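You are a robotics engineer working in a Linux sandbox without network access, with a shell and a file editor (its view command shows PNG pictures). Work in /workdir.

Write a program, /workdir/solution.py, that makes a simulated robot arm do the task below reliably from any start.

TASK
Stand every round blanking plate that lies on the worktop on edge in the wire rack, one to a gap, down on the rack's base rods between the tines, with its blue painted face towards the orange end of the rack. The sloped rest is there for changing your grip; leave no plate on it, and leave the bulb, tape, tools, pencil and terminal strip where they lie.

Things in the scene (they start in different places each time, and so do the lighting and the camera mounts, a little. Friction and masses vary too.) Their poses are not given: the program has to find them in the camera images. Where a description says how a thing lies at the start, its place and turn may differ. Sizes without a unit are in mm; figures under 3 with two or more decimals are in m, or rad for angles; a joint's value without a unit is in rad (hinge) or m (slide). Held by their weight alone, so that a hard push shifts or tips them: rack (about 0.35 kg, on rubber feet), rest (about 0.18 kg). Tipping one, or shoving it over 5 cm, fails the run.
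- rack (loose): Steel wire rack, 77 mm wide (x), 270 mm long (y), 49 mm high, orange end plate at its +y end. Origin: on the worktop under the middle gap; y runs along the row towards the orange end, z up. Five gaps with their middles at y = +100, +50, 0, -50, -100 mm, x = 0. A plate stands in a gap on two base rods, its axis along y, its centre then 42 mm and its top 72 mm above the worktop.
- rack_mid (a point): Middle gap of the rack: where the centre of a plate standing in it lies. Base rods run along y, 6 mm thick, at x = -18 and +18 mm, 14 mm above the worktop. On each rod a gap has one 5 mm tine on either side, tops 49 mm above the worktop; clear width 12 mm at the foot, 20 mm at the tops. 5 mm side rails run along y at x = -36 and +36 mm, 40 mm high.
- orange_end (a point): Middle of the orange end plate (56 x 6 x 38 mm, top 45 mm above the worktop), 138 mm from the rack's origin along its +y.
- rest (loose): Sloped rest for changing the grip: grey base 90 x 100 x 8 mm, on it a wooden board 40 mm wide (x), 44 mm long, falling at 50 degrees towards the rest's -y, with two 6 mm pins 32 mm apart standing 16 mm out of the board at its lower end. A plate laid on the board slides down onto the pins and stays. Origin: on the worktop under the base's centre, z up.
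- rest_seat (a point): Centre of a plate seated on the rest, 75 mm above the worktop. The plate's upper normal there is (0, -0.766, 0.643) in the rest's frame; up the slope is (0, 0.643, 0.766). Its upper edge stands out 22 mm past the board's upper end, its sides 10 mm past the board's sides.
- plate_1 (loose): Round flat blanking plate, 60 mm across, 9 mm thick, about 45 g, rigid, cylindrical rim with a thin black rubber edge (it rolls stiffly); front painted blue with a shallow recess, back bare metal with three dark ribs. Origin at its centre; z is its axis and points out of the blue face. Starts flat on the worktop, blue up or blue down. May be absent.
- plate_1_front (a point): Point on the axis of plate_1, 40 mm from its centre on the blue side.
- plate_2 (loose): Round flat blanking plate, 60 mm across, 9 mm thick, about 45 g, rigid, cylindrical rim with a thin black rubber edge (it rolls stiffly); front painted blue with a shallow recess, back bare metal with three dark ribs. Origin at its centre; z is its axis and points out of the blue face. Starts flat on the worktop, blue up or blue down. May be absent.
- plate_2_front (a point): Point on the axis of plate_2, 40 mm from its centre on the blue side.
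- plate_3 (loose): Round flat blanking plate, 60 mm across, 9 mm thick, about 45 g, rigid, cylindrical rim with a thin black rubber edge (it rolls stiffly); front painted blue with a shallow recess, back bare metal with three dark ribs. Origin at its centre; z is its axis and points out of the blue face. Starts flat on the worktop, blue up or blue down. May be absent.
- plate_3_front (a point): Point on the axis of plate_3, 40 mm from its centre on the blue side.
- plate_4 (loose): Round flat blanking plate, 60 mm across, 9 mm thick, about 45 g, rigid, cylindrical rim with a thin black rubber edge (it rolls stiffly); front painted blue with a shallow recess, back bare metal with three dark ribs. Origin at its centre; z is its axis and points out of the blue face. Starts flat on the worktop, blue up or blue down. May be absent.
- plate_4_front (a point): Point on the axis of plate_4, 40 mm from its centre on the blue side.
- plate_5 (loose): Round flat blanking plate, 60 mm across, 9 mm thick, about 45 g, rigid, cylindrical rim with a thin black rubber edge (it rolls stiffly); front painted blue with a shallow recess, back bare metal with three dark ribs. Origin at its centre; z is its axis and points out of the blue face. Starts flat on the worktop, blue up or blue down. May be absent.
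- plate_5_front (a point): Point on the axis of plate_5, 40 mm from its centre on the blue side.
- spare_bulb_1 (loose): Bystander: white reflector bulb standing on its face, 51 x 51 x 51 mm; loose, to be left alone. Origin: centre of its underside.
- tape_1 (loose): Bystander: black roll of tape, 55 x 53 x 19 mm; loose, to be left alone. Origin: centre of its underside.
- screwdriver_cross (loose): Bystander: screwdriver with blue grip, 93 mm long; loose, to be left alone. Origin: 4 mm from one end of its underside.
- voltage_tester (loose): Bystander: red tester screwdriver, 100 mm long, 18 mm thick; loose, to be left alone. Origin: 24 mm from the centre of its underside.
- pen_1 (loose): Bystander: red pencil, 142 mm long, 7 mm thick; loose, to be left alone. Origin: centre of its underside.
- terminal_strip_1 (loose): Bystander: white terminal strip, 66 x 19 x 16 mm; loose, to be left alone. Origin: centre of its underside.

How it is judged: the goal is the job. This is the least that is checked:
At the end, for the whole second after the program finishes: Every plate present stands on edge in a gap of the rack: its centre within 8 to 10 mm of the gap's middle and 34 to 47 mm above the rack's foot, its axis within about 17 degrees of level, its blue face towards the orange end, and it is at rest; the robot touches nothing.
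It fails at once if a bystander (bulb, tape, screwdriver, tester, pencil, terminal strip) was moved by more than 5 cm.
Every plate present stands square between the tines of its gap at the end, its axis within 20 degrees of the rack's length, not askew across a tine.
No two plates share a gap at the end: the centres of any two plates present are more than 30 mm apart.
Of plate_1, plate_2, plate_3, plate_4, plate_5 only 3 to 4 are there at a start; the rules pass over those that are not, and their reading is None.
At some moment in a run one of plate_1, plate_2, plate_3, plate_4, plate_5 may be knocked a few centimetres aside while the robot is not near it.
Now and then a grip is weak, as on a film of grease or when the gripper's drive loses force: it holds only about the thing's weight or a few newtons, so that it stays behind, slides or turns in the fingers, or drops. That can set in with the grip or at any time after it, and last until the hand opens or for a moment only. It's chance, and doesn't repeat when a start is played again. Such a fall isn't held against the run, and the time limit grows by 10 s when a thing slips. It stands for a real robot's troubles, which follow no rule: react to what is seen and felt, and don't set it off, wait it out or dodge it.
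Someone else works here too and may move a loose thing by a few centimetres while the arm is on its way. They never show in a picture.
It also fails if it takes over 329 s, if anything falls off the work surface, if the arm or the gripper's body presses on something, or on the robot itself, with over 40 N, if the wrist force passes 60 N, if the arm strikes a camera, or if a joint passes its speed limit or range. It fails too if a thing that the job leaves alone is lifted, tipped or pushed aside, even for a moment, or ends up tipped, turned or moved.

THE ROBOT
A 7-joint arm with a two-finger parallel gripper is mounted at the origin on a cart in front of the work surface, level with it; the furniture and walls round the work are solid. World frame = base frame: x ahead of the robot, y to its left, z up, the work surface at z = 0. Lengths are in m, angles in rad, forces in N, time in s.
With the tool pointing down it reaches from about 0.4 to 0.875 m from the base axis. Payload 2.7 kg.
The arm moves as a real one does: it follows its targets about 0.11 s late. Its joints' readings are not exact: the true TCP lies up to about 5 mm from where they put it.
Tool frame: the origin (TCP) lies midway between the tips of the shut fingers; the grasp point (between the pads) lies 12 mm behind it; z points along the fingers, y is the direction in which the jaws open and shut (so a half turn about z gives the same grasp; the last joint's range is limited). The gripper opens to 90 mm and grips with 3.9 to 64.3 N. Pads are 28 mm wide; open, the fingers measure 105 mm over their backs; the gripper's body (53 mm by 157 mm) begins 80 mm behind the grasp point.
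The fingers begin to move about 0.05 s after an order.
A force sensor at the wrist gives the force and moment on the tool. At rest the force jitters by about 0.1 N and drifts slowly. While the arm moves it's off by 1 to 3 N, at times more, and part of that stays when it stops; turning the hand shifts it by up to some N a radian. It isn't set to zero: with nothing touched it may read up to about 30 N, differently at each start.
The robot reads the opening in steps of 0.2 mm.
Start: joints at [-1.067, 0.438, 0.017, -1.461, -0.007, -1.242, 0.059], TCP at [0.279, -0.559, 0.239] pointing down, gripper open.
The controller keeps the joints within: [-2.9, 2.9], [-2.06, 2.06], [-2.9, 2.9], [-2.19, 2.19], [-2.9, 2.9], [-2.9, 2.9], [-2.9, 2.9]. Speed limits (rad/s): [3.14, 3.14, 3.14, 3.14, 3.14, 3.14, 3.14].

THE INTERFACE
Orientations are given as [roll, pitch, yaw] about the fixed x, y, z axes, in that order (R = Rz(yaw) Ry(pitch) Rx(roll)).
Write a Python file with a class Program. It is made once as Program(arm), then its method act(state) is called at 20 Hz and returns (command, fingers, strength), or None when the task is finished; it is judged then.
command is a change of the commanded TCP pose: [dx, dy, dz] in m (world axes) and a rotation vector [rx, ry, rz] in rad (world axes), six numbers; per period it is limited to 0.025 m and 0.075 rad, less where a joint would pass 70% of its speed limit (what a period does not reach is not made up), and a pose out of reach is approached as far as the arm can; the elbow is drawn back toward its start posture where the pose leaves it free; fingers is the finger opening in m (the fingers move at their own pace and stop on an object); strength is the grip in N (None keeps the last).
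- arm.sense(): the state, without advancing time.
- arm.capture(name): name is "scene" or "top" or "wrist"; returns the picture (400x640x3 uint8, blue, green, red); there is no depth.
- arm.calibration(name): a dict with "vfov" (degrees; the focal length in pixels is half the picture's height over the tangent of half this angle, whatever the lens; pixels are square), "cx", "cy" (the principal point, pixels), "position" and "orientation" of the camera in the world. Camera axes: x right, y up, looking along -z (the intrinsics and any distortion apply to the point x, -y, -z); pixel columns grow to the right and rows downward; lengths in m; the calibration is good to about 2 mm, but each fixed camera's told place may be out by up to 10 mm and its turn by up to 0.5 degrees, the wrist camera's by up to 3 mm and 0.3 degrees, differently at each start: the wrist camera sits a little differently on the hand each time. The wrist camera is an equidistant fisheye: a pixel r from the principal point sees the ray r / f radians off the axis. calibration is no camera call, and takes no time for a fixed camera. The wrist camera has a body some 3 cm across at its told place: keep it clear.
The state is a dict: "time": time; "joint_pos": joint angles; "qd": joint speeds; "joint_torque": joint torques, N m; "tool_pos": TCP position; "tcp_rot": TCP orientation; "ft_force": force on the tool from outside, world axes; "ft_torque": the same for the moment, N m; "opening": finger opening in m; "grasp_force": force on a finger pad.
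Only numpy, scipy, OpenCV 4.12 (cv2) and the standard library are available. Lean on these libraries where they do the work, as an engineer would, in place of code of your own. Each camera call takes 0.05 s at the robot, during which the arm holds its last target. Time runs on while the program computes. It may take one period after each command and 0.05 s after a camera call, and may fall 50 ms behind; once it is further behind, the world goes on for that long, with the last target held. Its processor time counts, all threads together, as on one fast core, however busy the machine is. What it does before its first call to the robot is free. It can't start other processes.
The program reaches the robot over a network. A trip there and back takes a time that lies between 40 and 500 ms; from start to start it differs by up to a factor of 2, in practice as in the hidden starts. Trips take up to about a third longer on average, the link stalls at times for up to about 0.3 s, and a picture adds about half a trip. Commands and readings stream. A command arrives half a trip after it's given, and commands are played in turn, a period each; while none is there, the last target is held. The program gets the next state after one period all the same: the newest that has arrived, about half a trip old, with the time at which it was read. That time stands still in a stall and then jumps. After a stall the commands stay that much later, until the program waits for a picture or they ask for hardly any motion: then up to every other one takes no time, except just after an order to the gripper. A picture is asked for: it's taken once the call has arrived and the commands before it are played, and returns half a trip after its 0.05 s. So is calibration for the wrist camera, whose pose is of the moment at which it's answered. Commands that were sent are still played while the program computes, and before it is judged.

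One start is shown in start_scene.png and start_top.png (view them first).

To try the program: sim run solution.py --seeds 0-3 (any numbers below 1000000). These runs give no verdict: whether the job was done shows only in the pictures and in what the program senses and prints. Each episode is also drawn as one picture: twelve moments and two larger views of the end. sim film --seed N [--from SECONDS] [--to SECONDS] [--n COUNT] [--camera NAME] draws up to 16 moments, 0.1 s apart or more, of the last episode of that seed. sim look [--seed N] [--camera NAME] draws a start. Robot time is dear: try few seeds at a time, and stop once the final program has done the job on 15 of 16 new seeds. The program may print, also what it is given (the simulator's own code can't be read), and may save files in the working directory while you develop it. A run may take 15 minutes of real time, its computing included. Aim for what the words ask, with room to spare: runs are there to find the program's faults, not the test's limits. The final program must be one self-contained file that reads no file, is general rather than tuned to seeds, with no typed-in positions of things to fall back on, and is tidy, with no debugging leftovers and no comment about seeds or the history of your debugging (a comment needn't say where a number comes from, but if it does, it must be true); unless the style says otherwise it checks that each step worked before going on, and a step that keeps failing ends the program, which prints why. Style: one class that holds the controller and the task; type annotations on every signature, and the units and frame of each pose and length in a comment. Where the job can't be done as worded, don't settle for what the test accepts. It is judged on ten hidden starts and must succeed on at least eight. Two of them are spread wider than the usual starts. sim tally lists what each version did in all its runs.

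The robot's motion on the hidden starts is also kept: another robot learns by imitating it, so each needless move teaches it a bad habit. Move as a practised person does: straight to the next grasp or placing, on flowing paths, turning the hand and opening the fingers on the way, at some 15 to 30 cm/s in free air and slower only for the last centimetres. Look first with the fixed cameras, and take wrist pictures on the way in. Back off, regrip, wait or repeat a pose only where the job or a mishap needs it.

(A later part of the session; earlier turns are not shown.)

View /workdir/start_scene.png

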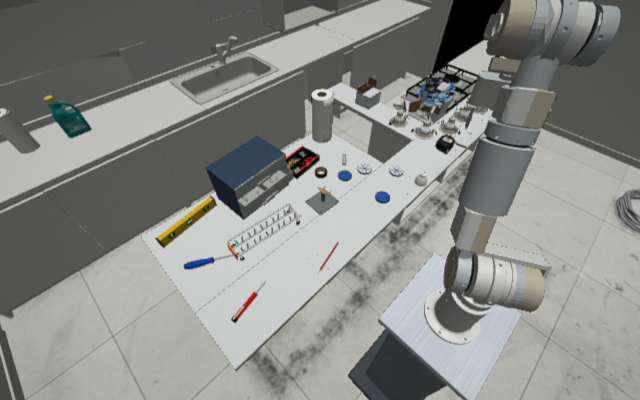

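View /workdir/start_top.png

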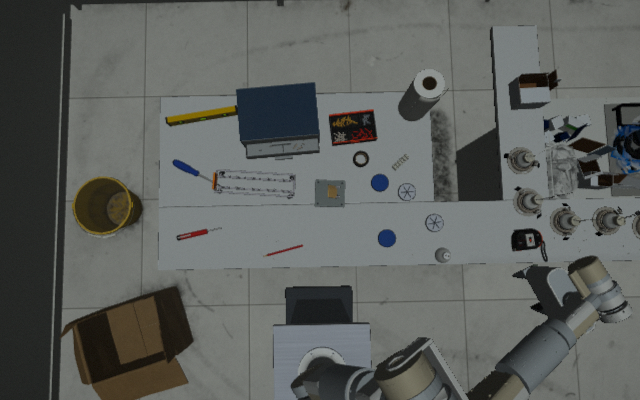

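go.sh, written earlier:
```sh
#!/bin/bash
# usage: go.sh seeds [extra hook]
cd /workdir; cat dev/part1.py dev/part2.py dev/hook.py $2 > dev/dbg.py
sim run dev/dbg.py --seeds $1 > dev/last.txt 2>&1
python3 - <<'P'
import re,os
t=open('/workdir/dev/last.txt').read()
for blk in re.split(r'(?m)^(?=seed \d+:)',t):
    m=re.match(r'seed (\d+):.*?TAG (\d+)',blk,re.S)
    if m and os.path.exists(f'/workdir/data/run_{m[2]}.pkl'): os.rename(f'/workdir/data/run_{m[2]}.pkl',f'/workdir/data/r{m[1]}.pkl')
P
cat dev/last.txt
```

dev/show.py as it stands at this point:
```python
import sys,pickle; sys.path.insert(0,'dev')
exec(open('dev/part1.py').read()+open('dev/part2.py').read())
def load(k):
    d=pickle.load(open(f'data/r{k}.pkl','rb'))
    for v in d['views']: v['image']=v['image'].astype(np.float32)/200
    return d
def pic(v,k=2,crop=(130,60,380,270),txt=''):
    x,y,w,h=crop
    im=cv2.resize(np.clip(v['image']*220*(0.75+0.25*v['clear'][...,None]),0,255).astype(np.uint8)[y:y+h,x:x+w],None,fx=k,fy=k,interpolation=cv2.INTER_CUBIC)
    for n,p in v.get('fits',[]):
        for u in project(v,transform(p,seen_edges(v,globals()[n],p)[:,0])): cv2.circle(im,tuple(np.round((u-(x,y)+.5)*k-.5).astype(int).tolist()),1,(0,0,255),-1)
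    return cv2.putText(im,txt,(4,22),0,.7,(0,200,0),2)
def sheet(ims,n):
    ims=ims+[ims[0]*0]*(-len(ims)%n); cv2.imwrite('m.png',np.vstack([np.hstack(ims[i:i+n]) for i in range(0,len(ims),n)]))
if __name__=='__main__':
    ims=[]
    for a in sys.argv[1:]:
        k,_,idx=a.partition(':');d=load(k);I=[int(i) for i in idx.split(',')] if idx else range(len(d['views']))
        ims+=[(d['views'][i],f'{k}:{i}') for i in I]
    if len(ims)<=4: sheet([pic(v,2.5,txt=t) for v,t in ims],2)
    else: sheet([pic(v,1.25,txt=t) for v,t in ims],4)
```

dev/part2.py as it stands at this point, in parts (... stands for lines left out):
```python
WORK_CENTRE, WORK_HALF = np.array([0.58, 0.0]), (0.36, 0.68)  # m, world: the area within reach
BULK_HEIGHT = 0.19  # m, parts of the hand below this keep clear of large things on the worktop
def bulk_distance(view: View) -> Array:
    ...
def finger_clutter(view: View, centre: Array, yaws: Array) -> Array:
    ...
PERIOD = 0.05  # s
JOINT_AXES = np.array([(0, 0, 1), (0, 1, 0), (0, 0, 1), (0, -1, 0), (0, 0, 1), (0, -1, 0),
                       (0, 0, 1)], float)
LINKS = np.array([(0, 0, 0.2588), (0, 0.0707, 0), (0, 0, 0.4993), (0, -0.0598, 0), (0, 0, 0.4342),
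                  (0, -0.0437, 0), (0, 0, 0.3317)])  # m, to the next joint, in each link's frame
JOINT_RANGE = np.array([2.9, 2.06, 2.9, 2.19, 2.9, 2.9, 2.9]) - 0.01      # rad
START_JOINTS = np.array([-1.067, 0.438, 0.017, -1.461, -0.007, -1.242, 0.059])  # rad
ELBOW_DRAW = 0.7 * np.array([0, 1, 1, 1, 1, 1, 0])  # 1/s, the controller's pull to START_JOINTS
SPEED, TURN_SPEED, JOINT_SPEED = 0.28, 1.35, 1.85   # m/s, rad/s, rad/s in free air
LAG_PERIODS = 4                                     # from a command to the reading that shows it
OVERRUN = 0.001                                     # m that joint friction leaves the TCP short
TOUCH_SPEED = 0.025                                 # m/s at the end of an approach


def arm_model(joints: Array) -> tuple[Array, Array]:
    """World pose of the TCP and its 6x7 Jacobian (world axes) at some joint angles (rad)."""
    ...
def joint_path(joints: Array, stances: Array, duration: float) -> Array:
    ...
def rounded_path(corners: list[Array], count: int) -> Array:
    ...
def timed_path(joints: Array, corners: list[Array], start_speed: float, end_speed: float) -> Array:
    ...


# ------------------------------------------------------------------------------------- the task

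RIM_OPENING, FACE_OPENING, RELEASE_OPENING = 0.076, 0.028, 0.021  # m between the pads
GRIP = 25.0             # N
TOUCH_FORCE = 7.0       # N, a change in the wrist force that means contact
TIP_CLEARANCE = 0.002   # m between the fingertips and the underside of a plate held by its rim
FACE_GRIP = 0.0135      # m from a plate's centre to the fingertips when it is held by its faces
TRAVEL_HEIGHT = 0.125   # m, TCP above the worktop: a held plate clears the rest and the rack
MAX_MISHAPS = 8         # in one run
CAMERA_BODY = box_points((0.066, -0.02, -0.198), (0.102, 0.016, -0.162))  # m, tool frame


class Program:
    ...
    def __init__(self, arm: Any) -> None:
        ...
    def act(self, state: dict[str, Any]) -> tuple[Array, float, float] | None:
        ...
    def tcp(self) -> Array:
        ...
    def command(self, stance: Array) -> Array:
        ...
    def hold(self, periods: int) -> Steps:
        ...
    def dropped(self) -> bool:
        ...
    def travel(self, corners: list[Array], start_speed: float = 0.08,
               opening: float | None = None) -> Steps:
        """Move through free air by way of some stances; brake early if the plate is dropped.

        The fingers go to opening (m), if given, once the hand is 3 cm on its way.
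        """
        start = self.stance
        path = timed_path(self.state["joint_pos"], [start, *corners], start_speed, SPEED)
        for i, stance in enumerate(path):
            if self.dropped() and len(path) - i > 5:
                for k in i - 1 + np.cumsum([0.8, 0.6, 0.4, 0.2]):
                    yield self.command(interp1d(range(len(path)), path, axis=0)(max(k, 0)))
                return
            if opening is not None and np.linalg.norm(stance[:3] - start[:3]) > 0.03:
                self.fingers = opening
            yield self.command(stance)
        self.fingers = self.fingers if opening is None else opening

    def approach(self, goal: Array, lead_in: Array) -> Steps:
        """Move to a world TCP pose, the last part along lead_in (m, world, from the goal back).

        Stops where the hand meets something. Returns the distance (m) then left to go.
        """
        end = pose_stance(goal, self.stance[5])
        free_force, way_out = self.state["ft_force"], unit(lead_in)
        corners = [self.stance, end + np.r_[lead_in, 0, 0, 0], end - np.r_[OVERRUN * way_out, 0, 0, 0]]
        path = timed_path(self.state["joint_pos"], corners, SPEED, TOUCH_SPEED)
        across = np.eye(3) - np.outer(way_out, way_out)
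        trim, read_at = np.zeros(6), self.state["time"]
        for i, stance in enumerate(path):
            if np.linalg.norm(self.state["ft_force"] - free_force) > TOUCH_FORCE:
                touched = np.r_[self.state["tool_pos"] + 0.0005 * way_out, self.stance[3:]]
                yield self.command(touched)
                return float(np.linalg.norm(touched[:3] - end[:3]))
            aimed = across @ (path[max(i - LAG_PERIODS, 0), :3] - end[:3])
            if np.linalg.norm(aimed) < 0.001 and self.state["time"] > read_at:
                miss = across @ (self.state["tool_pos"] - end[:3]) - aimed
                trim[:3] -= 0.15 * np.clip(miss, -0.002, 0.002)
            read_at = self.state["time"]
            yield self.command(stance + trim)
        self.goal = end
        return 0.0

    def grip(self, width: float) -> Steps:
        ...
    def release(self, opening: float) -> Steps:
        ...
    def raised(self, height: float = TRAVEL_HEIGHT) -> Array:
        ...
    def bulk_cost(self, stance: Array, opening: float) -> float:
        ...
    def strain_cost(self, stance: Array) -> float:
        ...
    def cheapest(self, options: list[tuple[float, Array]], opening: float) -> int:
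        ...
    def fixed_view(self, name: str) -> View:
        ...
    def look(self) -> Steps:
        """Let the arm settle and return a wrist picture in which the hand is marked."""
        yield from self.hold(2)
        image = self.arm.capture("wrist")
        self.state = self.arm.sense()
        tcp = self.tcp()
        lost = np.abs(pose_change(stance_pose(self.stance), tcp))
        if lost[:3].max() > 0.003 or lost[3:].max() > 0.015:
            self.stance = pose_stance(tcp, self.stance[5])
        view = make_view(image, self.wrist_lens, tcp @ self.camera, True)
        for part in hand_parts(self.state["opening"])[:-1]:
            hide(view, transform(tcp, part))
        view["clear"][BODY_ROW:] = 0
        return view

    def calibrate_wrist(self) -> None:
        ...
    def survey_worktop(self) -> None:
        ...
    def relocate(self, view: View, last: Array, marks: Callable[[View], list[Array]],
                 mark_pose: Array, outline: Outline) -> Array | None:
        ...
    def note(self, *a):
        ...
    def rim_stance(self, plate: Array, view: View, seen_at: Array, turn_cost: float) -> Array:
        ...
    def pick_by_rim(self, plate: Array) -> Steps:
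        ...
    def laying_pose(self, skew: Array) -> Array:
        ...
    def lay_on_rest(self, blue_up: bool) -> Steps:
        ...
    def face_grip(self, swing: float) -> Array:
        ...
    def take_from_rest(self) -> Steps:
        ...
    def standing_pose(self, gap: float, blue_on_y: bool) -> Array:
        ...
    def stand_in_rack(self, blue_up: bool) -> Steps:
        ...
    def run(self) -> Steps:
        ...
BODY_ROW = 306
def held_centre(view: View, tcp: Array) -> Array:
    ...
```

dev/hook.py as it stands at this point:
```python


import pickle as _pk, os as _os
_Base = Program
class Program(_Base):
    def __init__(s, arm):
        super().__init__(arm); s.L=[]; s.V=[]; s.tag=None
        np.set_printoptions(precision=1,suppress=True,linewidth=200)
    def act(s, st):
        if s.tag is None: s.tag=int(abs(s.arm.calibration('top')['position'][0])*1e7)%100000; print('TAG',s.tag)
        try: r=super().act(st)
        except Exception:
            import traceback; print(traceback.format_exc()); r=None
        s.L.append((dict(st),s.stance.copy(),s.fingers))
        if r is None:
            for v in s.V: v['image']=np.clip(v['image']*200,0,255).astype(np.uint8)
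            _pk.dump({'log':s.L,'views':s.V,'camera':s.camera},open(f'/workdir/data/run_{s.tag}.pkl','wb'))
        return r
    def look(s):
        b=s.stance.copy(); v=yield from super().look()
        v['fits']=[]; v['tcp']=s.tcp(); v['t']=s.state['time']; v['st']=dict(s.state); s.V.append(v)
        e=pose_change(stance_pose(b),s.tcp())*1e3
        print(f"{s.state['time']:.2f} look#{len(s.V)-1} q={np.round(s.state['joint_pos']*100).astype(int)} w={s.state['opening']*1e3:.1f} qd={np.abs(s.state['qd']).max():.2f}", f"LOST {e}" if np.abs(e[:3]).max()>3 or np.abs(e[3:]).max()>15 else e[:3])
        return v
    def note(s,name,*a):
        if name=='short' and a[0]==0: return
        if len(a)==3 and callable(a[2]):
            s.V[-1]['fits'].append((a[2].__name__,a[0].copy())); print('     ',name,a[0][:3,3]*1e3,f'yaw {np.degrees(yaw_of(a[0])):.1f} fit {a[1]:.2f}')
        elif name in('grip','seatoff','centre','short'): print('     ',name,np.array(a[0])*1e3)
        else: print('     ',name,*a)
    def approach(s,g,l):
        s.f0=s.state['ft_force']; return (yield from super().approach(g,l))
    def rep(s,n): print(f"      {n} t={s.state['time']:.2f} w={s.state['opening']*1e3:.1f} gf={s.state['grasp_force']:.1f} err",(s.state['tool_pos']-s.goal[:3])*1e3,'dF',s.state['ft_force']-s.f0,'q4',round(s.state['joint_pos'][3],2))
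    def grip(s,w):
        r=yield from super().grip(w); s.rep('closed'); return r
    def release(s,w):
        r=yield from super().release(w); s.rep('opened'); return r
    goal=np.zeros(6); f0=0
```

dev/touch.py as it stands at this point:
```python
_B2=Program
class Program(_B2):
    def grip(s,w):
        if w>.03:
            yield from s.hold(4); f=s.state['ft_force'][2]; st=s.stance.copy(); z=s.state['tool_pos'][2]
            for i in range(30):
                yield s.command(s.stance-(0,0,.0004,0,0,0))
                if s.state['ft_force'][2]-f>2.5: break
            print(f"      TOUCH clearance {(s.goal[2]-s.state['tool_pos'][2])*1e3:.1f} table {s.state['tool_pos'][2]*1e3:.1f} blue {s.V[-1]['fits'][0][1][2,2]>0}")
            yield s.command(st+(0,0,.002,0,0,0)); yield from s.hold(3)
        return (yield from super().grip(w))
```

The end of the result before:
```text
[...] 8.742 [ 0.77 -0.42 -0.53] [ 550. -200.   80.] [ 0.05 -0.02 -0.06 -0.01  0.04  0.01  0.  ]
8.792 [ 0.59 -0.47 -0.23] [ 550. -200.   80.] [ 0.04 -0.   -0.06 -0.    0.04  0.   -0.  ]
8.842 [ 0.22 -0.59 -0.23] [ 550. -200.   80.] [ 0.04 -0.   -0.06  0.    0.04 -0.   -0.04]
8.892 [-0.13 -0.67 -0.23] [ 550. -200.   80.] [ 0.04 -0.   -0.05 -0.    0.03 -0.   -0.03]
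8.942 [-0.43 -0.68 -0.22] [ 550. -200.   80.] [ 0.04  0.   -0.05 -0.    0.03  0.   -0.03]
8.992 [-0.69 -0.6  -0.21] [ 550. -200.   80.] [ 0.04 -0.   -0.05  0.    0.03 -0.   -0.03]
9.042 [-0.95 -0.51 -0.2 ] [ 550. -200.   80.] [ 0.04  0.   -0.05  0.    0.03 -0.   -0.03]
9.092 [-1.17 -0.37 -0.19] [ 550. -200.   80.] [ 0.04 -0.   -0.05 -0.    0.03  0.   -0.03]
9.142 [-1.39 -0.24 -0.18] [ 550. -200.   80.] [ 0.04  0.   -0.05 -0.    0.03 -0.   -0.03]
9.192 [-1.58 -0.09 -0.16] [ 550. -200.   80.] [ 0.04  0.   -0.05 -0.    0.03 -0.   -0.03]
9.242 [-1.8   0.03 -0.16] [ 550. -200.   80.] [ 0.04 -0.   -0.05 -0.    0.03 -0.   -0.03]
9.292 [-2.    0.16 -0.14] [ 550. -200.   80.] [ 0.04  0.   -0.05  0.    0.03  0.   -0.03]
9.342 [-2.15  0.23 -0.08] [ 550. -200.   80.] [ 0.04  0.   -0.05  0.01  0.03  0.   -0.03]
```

```bash
cd /workdir; python3 - <<'E'
s=open('dev/part2.py').read()
s=s.replace('''        yield from self.hold(2)
        image''','''        yield from self.hold(2)
        for _ in range(16):
            speeds = arm_model(self.state["joint_pos"])[1] @ self.state["qd"]
            if np.linalg.norm(speeds[:3]) + 0.2 * np.linalg.norm(speeds[3:]) < STILL_SPEED:
                break
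            yield np.zeros(6)
        image''')
s=s.replace("lost[:3].max() > 0.003 or lost[3:].max() > 0.015","lost[:3].max() > 0.006 or lost[3:].max() > 0.02")
s=s.replace("LAG_PERIODS = 4 ","STILL_SPEED = 0.04                                  # m/s read, below which a picture is asked for\nLAG_PERIODS = 5 ")
s=s.replace("start_speed, SPEED)\n        for i, stance","start_speed, 0.12)\n        for i, stance")
s=s.replace("        for i, stance in enumerate(path):\n            if np.linalg.norm(self.state[\"ft","        for i, stance in enumerate([*path, path[-1], path[-1]]):\n            if np.linalg.norm(self.state[\"ft")
s=s.replace("trim[:3] -= 0.15 *","trim[:3] -= 0.2 *").replace("np.linalg.norm(aimed) < 0.001","np.linalg.norm(aimed) < 0.002").replace("TIP_CLEARANCE = 0.002 ","TIP_CLEARANCE = 0.0025")
open('dev/part2.py','w').write(s)
s=open('dev/hook.py').read()
s=s.replace('''        if r is None:
            for v in s.V: v['image']=np.clip(v['image']*200,0,255).astype(np.uint8)
''','''        if r is None:
            s.V=[dict(v,image=np.clip(v['image']*200,0,255).astype(np.uint8)) for v in s.V]
''').replace("np.abs(e[:3]).max()>3 or np.abs(e[3:]).max()>15","np.abs(e[:3]).max()>6 or np.abs(e[3:]).max()>20")
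s=s.replace("        s.L.append(","        if s.L and np.linalg.norm(st['ft_force']-s.L[0][0]['ft_force'])>35: print('DEV ABORT force',st['time']); r=None\n        s.L.append(")
open('dev/hook.py','w').write(s)
s=open('dev/touch.py').read()
s=s.replace("yield from s.hold(4); f=s.state['ft_force'][2];","yield from s.hold(4); s.rep('arrived'); f=s.f0[2];").replace(">2.5: break",">4: break").replace(".0004",".0003").replace("st+(0,0,.002,0,0,0)","st+(0,0,.001,0,0,0)")
open('dev/touch.py','w').write(s)
E
dev/go.sh 0 dev/touch.py; python3 dev/show.py 0
```

View /workdir/m.png

```text
seed 0: ran (53.88 s, 0.48 s of it while the program computed)
  peaks (forces smoothed over 0.04 s; joint_speed as a share of its limit): {'wrist_N': 26.03, 'joint_speed': 0.47}
  printed:
    TAG 33035
    3.58 look#0 q=[ -48   72   11 -142   -9 -101   59] w=76.0 qd=0.04 [ 0.6 -1.8  2.1]
          plate [ 627.1 -314.4    5. ] yaw 0.0 fit 1.00
          arrived t=4.72 w=76.0 gf=0.0 err [ 0.8  0.8 -0. ] dF [0.3 0.1 0. ] q4 -1.45
          TOUCH clearance 3.3 table -0.3 blue True
          closed t=6.08 w=59.3 gf=25.7 err [ 0.1  1.9 -3.3] dF [ 2.6 -0.1  4.3] q4 -1.45
          skew [0. 0.]
    8.98 look#1 q=[ -35   59   27 -177   64 -130   79] w=59.3 qd=0.01 [ 0.9 -1.4  1.5]
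          held [483.4 120.9 130.8] yaw 19.9 fit 0.98
          grip [  0.2   0.9  -4.8 -16.3   0.9  -0. ]
          relocate [475.8 124.8  -2. ] yaw 22.0 fit 0.78
          opened t=10.18 w=73.7 gf=0.0 err [-0.1 -2.2 -0.5] dF [ 0.1  0.6 -0.1] q4 -1.79
          swing 0.0
    12.64 look#2 q=[  70   46   11 -202  -76 -114   93] w=28.1 qd=0.08 [ 1.  -1.5  2.4]
          seated [477.5 120.5  75.4] yaw 22.3 fit 0.60
          seatoff [ 0.   0.8  2.8 -2.5  6.8 -0. ]
          closed t=13.94 w=9.0 gf=25.0 err [-0.9 -1.3 -1.1] dF [-0.6 -0.1 -0.4] q4 -2.04
          gap 0.1 164.99999999999955
    17.00 look#3 q=[  47   58   43 -154  -26 -108 -191] w=9.0 qd=0.12 [ 0.1 -0.7  2.4]
          centre [ 0.2  0.  15. ]
          relocate [477.  335.6   0.4] yaw -13.8 fit 0.70
          opened t=18.20 w=18.1 gf=0.0 err [-2.8 -2.4 -1.8] dF [-0.2 -0.1 -0.1] q4 -1.6
    22.06 look#4 q=[  27   68  -36 -158   28  -93   41] w=76.0 qd=0.08 [-0.7 -0.3 -2.2]
          plate [617.6  -9.4   5.3] yaw 0.0 fit 1.00
          arrived t=23.21 w=76.0 gf=0.0 err [-0.2 -0.2 -1.5] dF [-0.2  0.2 -0. ] q4 -1.64
          TOUCH clearance 3.5 table -0.1 blue True
          closed t=24.01 w=58.9 gf=25.0 err [ 0.1 -0.   0.7] dF [-0.2 -0.2 -0.5] q4 -1.65
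          skew [0. 0.]
    26.02 look#5 q=[ -21   61    7 -173   70 -138   70] w=58.9 qd=0.05 [ 0.5 -0.2  2.5]
          held [477.1 122.1 128.2] yaw 22.2 fit 0.98
          grip [ 0.1  0.2 -1.4 -2.3 -2.  -0. ]
          relocate [474.5 128.4  -1.8] yaw 22.0 fit 0.84
          opened t=27.37 w=71.8 gf=0.0 err [ 0.  -0.1 -0.5] dF [ 0.3  0.2 -0.3] q4 -1.76
          swing 0.0
    30.37 look#6 q=[  78   48    3 -200  -73 -112   90] w=28.1 qd=0.01 [ 0.4 -1.   1.7]
          seated [473.4 126.8  73.4] yaw 22.2 fit 0.68
          seatoff [-1.5  1.4 -1.3 24.7  2.4 -0. ]
          closed t=31.62 w=9.0 gf=24.9 err [-0.1 -2.1  0.1] dF [-0.5 -1.   2.5] q4 -2.03
          gap 0.05 166.23945404733198
    34.67 look#7 q=[  44   49   38 -168  -21 -101 -201] w=9.0 qd=0.10 [ 0.  -0.5  2.5]
          centre [ 0.9  0.  16. ]
          relocate [476.1 334.4   0.5] yaw -13.6 fit 0.65
          opened t=35.88 w=18.1 gf=0.0 err [-1.1 -0.9 -1.1] dF [-0.5 -0.3 -0.1] q4 -1.71
    39.08 look#8 q=[  28   53  -37 -185   26  -80  -34] w=76.0 qd=0.08 [0.8 0.5 1.2]
          plate [513.6 -34.6   3. ] yaw 0.0 fit 1.00
          arrived t=40.23 w=76.0 gf=0.0 err [-0.   0.2 -0.8] dF [ 0.  -0.5  0.1] q4 -1.91
          TOUCH clearance 1.1 table -0.1 blue False
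          closed t=40.88 w=59.3 gf=26.1 err [ 0.3  0.  -1.2] dF [-0.6  1.3 13.5] q4 -1.92
          skew [0. 0.]
    43.19 look#9 q=[ -12   62   -4 -172   75 -141   66] w=59.3 qd=0.08 [-1.   0.2  2.9]
          held [472.9 129.  127.4] yaw 22.6 fit 0.73
          grip [  0.4  -1.    1.9  85.3 -11.3  -0. ]
          relocate [473.9 137.9  -0.9] yaw 22.0 fit 0.80
          opened t=44.39 w=72.0 gf=0.0 err [-1.7  1.6 -0.3] dF [-0.4 -0.6  0. ] q4 -1.74
          swing 0.0
    47.12 look#10 q=[  81   49    1 -198  -71 -113   89] w=28.1 qd=0.06 [ 1.6 -1.6  3. ]
          seated [474.3 133.2  75.4] yaw 21.8 fit 0.66
          seatoff [-1.4 -0.   2.  27.3 -4.  -0. ]
          closed t=48.42 w=9.0 gf=25.0 err [-0.7 -1.4 -1. ] dF [ 0.7 -0.6 -0.3] q4 -2.02
          gap -0.1 -13.604020981719504
    50.13 look#11 q=[  60   36   -6 -189    2  -90   76] w=9.0 qd=0.02 [-0.8 -0.4  0.6]
          centre [-0.8  0.  17.4]
          relocate [475.1 336.1   2.3] yaw -13.1 fit 0.78
          opened t=51.43 w=18.1 gf=0.0 err [-2.8 -2.6 -1.2] dF [-0.2 -0.3  0.4] q4 -1.94
    52.49 look#12 q=[  60   36   -7 -189    3  -90   75] w=21.1 qd=0.01 [-0.5  0.2 -0.3]
seed 0 drawn, picture: /workdir/pics/film_36_0.png
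1 run
```

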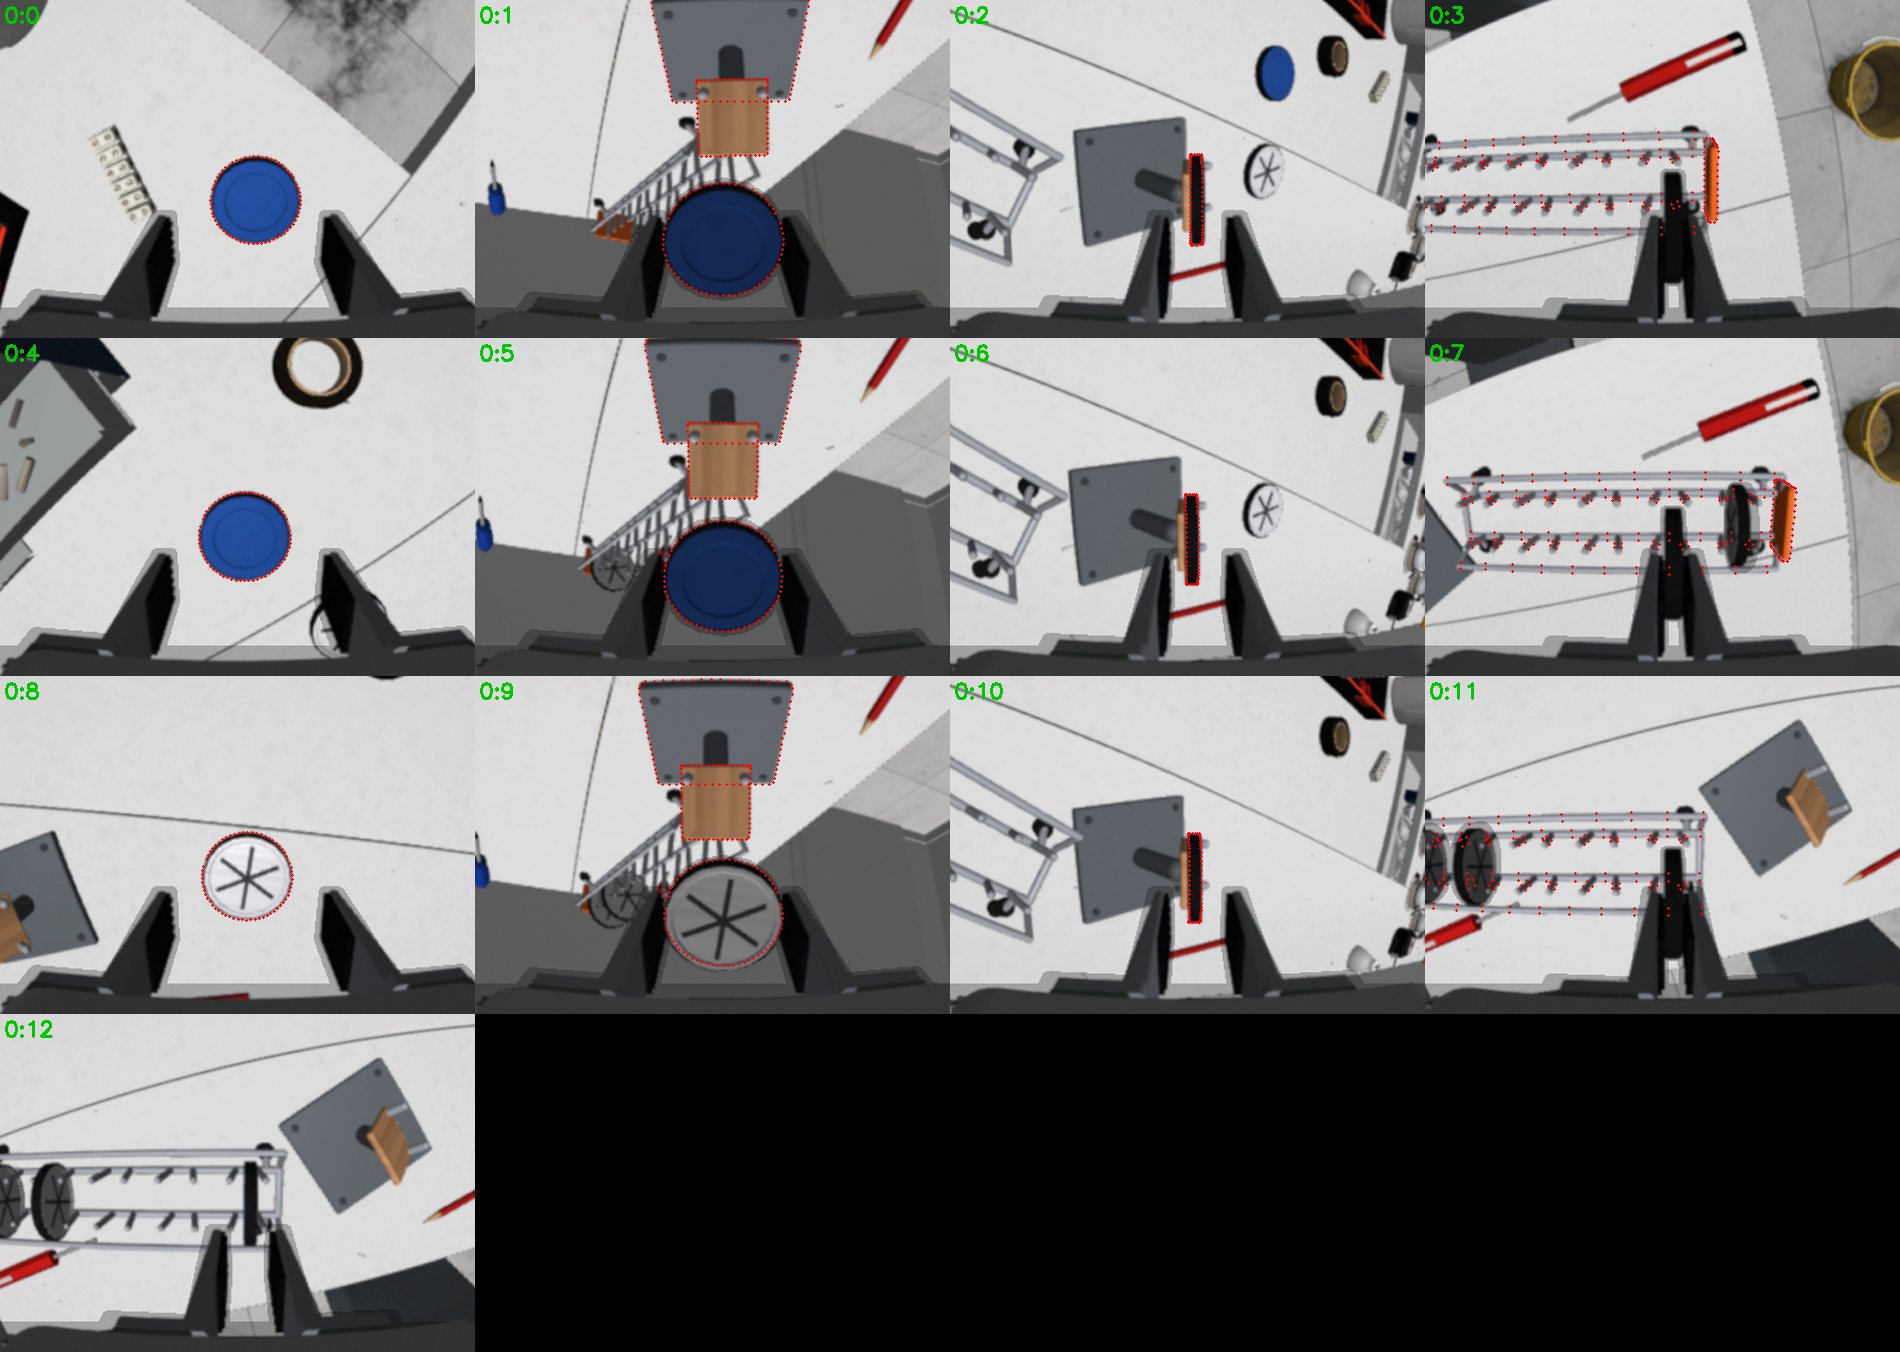

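```bash
cd /workdir; python3 - <<'E'
import sys; sys.path.insert(0,'dev')
from show import *
np.set_printoptions(precision=1,suppress=True,linewidth=220)
d=load(0)
for a,b in((17,18.5),(30.3,32.6),(50.1,51.6)):
  L=[l for l in d['log'] if a<l[0]['time']<b]
  for st,s,f in L: print(round(st['time'],2),st['tool_pos']*1e3,s[:3]*1e3,st['ft_force']-L[0][0]['ft_force'],np.round(st['qd']*100).astype(int),round(st['opening']*1e3))
  print()
E
```

```text
17.05 [505.3 439.5 127. ] [503.1 436.7 118.2] [0. 0. 0.] [ 4  1 -6  1  3  1 -2] 9
17.1 [505.3 439.5 126.6] [502.  434.6 109. ] [0.1 0.6 0.2] [ 2  1 -2  0  2  1 -2] 9
17.15 [505.3 439.8 126.3] [501.5 433.6  99.6] [-0.8  0.6  0.3] [ 4  1 -6  0  4  5 -7] 9
17.2 [506.  440.6 125.8] [501.2 433.1  91.7] [-0.1  0.3  0.2] [  5   1 -11  -2   5  17 -13] 9
17.25 [507.2 440.6 123.3] [501.1 432.8  85. ] [-0.   0.9  2. ] [  7   4 -16 -15   2  29 -14] 9
17.3 [506.8 438.9 117. ] [501.1 432.7  79.4] [-1.5  1.1  0.7] [  9  10 -19 -23   2  33 -11] 9
17.35 [505.6 436.7 108.5] [501.1 432.7  74.7] [-0.6  0.  -1.2] [ 10  15 -20 -20   1  32  -8] 9
17.4 [504.6 435.1  99.8] [500.6 432.4  70.7] [-1.2  0.4 -1. ] [ 11  16 -19 -15   2  30  -6] 9
17.45 [503.9 434.2  91.9] [500.2 432.1  67.4] [-0.7  0.2 -1.8] [ 12  15 -18 -11   2  26  -5] 9
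17.5 [503.3 433.6  85.1] [499.8 432.   64.6] [-0.2  1.1 -0.9] [ 12  14 -17  -9   3  22  -4] 9
17.55 [502.7 433.3  79.2] [499.5 431.9  62.2] [-0.2  1.6 -2. ] [ 11  11 -16  -7   4  19  -4] 9
17.6 [502.1 432.9  74.4] [499.3 431.8  60.3] [-0.3  1.2 -2. ] [ 11   9 -15  -7   4  16  -4] 9
17.65 [501.4 432.5  70.5] [499.3 431.9  58.6] [-0.1  1.3 -1.2] [ 10   7 -14  -5   5  13  -4] 9
17.7 [500.8 432.2  67.5] [499.3 432.   57.3] [-1.3  0.6 -0.4] [ 10   5 -13  -4   6  12  -4] 9
17.75 [500.3 432.1  65. ] [499.4 432.1  56.6] [-0.6  0.6 -0.5] [ 10   4 -14  -3   6  10  -5] 9
17.8 [500.  431.9  62.8] [499.7 432.2  56.4] [-0.1  0.6  0.3] [  9   4 -13  -2   6   9  -5] 9
17.85 [499.7 431.9  61. ] [499.9 432.4  56.4] [-0.   1.2 -0.7] [  9   4 -13   0   6   7  -5] 9
17.9 [499.6 431.8  59.4] [500.2 432.6  56.4] [ 0.   1.4 -0.5] [  8   4 -12   0   7   5  -5] 9
17.95 [499.4 431.8  58.1] [500.2 432.6  56.4] [0.2 2.6 0.5] [  8   3 -11   0   7   4  -6] 9
18.0 [498.9 431.7  57.2] [500.2 432.6  56.4] [0.2 2.7 0.1] [  8   2 -10   0   7   1  -6] 9
18.05 [498.2 431.3  56.4] [500.2 432.6  56.4] [0.3 2.  0.5] [  7   2 -10   0   7   0  -6] 9
18.1 [497.7 430.6  55.7] [500.2 432.6  56.4] [-1.2 -0.1 -0.1] [  7   2 -11   1   7   0  -6] 10
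18.15 [497.7 430.2  55.4] [500.2 432.6  56.4] [-0.3  0.6 -0.1] [  6   1 -11   3   7   0  -6] 14
18.2 [498.2 430.3  55.6] [500.2 432.6  56.6] [-0.5  0.1 -0.4] [  7   1 -10   5   7   0  -6] 18
18.25 [498.8 430.6  56. ] [500.2 432.7  57.4] [-0.8  0.1 -0.1] [ 7  0 -9  5  7  0 -5] 20
18.3 [499.2 431.   56.4] [500.2 432.8  59.2] [0.4 0.4 0.3] [ 7  1 -9  4  7  0 -5] 21
18.35 [499.6 431.3  56.7] [500.1 432.9  62.7] [-0.   0.4  0.3] [ 6  1 -9  3  7  0 -5] 21
18.4 [499.8 431.5  57. ] [500.1 432.9  68.2] [-0.1  0.5  0.1] [ 6  0 -9  3  7  0 -6] 21
18.45 [500.  431.9  57.5] [500.2 432.6  75.6] [-0.6  0.3  0.2] [ 6  0 -8  4  7  0 -6] 21

30.42 [460.6 162.6 123.4] [461.  160.3 116.8] [0. 0. 0.] [0 0 0 0 1 1 0] 28
30.47 [460.5 162.7 123.2] [462.1 156.4 111. ] [-0.1  0.  -0. ] [0 0 0 0 1 1 0] 28
30.52 [460.6 162.9 122.9] [463.3 152.5 105.3] [-0.3 -0.1  0.5] [ 2  1 -4  0  1  5  0] 28
30.57 [461.2 162.9 121.9] [464.3 149.1 100.6] [-0.7 -0.7  1. ] [  3   5 -10   0   0  14   0] 28
30.62 [462.5 162.7 119.3] [465.1 146.   96.9] [-1.1  0.1  0.6] [  2  10 -14  -1   0  24   7] 28
30.67 [463.6 161.1 114.9] [465.7 143.1  93.9] [-1.1  0.5  0.9] [  1  14 -16 -10  -7  28   8] 28
30.72 [464.5 157.3 110. ] [466.1 140.7  91.4] [-1.9  0.8 -0.6] [  0  15 -16 -14 -12  27   7] 28
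30.77 [465. 153. 105.] [466.5 138.7  89.2] [-1.6  1.4 -0. ] [  0  14 -16 -14 -11  26   7] 28
30.82 [465.3 148.8 100.5] [467.  137.1  87.5] [-0.3 -0.4  0.2] [  0  12 -15 -13 -10  24   5] 28
30.87 [465.7 145.   96.8] [467.6 135.9  85.9] [-1.   0.1  0.1] [  1  10 -15 -11  -8  21   4] 28
30.92 [466.  141.9  93.7] [468.3 135.   84.6] [-0.3 -0.6 -0.2] [  2   8 -14  -8  -6  19   3] 28
30.97 [466.4 139.5  91.3] [468.9 134.4  83.5] [-0.8 -0.2  0.3] [  3   7 -12  -6  -5  16   2] 28
31.02 [466.8 137.6  89.4] [469.4 134.2  82.9] [-0.7  0.1 -0. ] [  3   6 -12  -4  -4  14   1] 28
31.07 [467.4 136.2  87.7] [469.8 134.4  82.7] [-0.8 -0.2  0.3] [  3   6 -10  -2  -2  12   0] 28
31.12 [468.  135.2  86.3] [470.1 134.6  82.6] [-0.5 -0.4 -0.2] [  3   6 -10  -1  -1  10   0] 28
31.17 [468.6 134.5  85.2] [470.3 134.9  82.5] [-0.2  0.2  0. ] [ 4  5 -9  0  0  8  0] 28
31.22 [469.  133.8  84.3] [470.3 134.9  82.5] [0.1 0.1 0.3] [ 4  4 -8  0  0  5  0] 28
31.27 [469.2 133.3  83.7] [470.3 134.9  82.5] [-0.1  0.5 -0.6] [ 5  4 -7  0  0  3 -4] 28
31.32 [469.3 132.9  83.4] [470.3 134.9  82.5] [ 0.1  0.1 -0.1] [ 5  3 -7  0  0  2 -4] 28
31.37 [469.3 132.6  83.2] [470.3 134.9  82.5] [-0.5  0.   0.1] [ 5  2 -7  0  0  2 -3] 27
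31.42 [469.4 132.3  83.2] [470.3 134.9  82.5] [ 0.1 -0.1  0.3] [ 5  2 -7  0  2  2 -3] 23
31.47 [469.2 132.3  83. ] [470.3 134.9  82.5] [-0.9  0.2  0.3] [ 6  1 -7  2  6  2 -3] 18
31.52 [469.3 132.6  83.1] [470.3 134.9  82.5] [-0.7  0.   0.5] [ 6  1 -7  3  5  2 -3] 12
31.57 [470.  132.5  83.8] [470.3 134.9  82.5] [-0.9  0.1  4. ] [ 6  1 -8  4  5  1 -3] 9
31.62 [470.  132.7  83.9] [470.3 134.9  82.6] [-0.8 -0.9  2.5] [ 5  1 -6  2  5  2 -3] 9
31.67 [470.1 133.   83.9] [470.2 135.2  82.9] [-0.8 -1.   2.8] [ 5  2 -6  2  4  2 -3] 9
31.72 [470.2 133.2  83.9] [469.9 135.9  83.8] [-0.9 -0.8  3.2] [ 5  1 -6  2  4  2 -3] 9
31.77 [470.3 133.4  83.9] [469.4 137.1  85.4] [-0.8 -0.8  3.5] [ 5  1 -6  2  4  2 -3] 9
31.82 [470.3 133.6  83.9] [468.6 139.1  88. ] [-0.2 -1.1  3.2] [ 5  1 -6  2  4  2 -3] 9
31.87 [470.3 134.1  83.9] [467.5 141.9  91.5] [-0.3 -0.7  1.4] [ 6  0 -5  2  5  2 -4] 9
31.92 [470.  135.1  84. ] [466.1 145.2  95.8] [-0.4 -0.7 -0.1] [ 7  0 -4  3  7  0 -4] 9
31.97 [469.7 136.7  84.2] [464.6 149.1 100.6] [-0.7 -0.7  0.2] [ 8  0 -3  5  8  0 -6] 9
32.02 [469.1 138.9  84.7] [462.9 153.7 106. ] [-0.2  0.2  0.2] [ 10   0  -1   7  11 -12  -7] 9
32.07 [467.7 140.7  86.6] [461.1 159.7 112.3] [-0.2  0.  -0.4] [ 11  -5   0   9  13 -21  -9] 9
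32.12 [466.3 143.   90.1] [459.2 167.8 119.3] [-0.7  0.2 -0.6] [ 12 -11   0  11  15 -24 -11] 9
32.17 [465.1 145.9  95. ] [457.9 177.  125.5] [-1.1  0.5  0.8] [ 13 -15   0  13  16 -28 -15] 9
32.22 [463.9 149.1 101.1] [457.3 185.7 129.9] [-0.3 -0.1 -0.9] [ 12 -18   0  16  19 -32 -28] 9
32.27 [462.9 152.7 108. ] [457.3 193.2 132.5] [ 0.1 -1.5 -1.3] [  8 -21   7  20  23 -36 -51] 9
32.32 [461.6 158.4 114.9] [457.6 199.8 134. ] [ 0.4 -2.9 -2.4] [  2 -22  19  24  27 -37 -83] 9
32.37 [460.2 166.8 121.3] [458.2 205.9 134.7] [-1.1 -1.8  0.8] [  -1  -22   29   27   29  -32 -112] 9
32.42 [459.  177.  126.5] [459.  211.5 134.9] [-1.9 -0.5  2.1] [ -10  -20   34   27   28  -23 -131] 9
32.47 [458.5 186.6 130.4] [459.8 216.8 134.7] [-2.   1.2  2.6] [ -16  -16   34   24   26  -16 -139] 9
32.52 [458.4 194.7 132.9] [460.7 222.  134.4] [-0.9  0.1  0.9] [ -21  -12   32   21   24   -9 -143] 9
32.57 [458.6 201.5 134.4] [461.6 227.3 134.1] [-1.  -0.6  1.5] [ -24   -9   30   19   23   -5 -145] 9

50.18 [451.9 237.1 125.7] [453.1 238.1 117.9] [0. 0. 0.] [-1 -1  1  0  0  1  0] 9
50.23 [452.1 237.1 125.8] [453.3 238.4 109.3] [0.1 0.1 0.2] [-1  0  1  0  0  1  0] 9
50.28 [452.4 237.2 125.8] [453.5 238.6 100.8] [ 0.  -0.3 -0.2] [-2  0  1  0  0  4 -1] 9
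50.33 [453.7 237.9 125.7] [453.3 238.6  93.6] [-0.9 -0.2 -0. ] [-1  0  2  0  0 14 -4] 9
50.38 [456.3 239.6 124.6] [452.9 238.2  87.5] [ 0.4 -0.5  1. ] [-1  9  2 -1  1 26 -4] 9
50.43 [458.6 241.2 120.1] [452.5 237.8  82.4] [0.2 0.8 1.1] [-1 19  2 -9  2 33 -4] 9
50.48 [458.9 241.5 112.7] [452.1 237.5  78. ] [-0.8  0.3 -1.1] [ -1  22   2 -13   2  32  -3] 9
50.53 [458.3 241.2 104.8] [451.7 237.1  74.3] [-1.7  0.4 -1.1] [ -1  21   1 -14   2  30  -3] 9
50.58 [457.5 240.7  97.6] [451.3 236.7  71.2] [ 0.5 -0.1  0. ] [ -1  19   0 -13   2  28  -2] 9
50.63 [456.5 239.9  91. ] [450.9 236.4  68.5] [-1.8  0.1 -0.4] [ -1  16   0 -13   2  24  -2] 9
50.68 [455.3 239.   85.1] [450.5 236.3  66.3] [-0.6  2.   0.1] [ -1  14   0 -12   1  21  -2] 9
50.73 [454.2 238.2  80. ] [450.3 236.3  64.4] [0.1 0.8 0.9] [  0  12   0 -10   1  18  -2] 9
50.73 [454.2 238.2  80. ] [450.3 236.3  62.8] [0.1 0.8 0.9] [  0  12   0 -10   1  18  -2] 9
50.73 [454.2 238.2  80. ] [450.3 236.3  61.6] [0.1 0.8 0.9] [  0  12   0 -10   1  18  -2] 9
50.88 [451.6 236.5  69.8] [450.6 236.7  60.9] [-1.3  0.6 -0.7] [ 0  5  0 -5  1  7 -1] 9
50.93 [451.1 236.2  68.3] [451.  237.1  60.8] [-0.8  0.1 -0.4] [ 0  2  0 -2  0  3  0] 9
50.98 [451.1 236.2  67.6] [451.4 237.5  60.8] [-0.3  0.1 -0.2] [ 0  2  0 -1  0  5  0] 9
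51.03 [451.2 236.3  66.7] [451.8 237.9  60.8] [-0.   0.1  0.4] [ 0  3  0 -2  1  6  0] 9
51.08 [451.2 236.3  65.3] [451.8 237.9  60.8] [-0.5 -0.2 -0.1] [ 0  4  0 -2  1  6  0] 9
51.13 [451.  236.2  63.9] [451.8 237.9  60.8] [-0.5 -0.2 -0.2] [ 0  4  0 -1  1  4  0] 9
51.18 [450.9 236.2  62.7] [451.8 237.9  60.8] [-0.2 -0.2  0.1] [0 4 0 0 0 2 0] 9
51.23 [450.9 236.2  61.9] [451.8 237.9  60.8] [-0.   0.2  0.1] [0 3 0 0 0 1 0] 9
51.28 [450.7 236.   61.3] [451.8 237.9  60.8] [-0.1  0.1  0.2] [0 2 0 0 0 0 0] 9
51.33 [450.5 236.   60.9] [451.8 237.9  60.8] [0.2 0.1 0.4] [0 1 0 0 0 0 0] 10
51.38 [450.4 235.9  60.6] [451.8 237.9  60.8] [-0.2 -0.   0.3] [0 0 0 0 0 0 0] 14
51.43 [450.4 235.9  60.5] [451.8 237.9  61.3] [-0.1  0.1  0.3] [0 0 0 0 0 0 0] 18
51.48 [450.4 236.   60.5] [451.8 237.9  63.3] [-0.2  0.3  0.1] [0 0 0 0 0 0 0] 20
51.53 [450.3 236.   60.5] [451.8 237.9  67.3] [-0.2  0.1  0.3] [0 0 0 0 0 0 0] 21
51.58 [450.3 236.   60.5] [451.8 237.9  73. ] [-0.1  0.2  0.5] [0 0 0 0 0 0 0] 21
```

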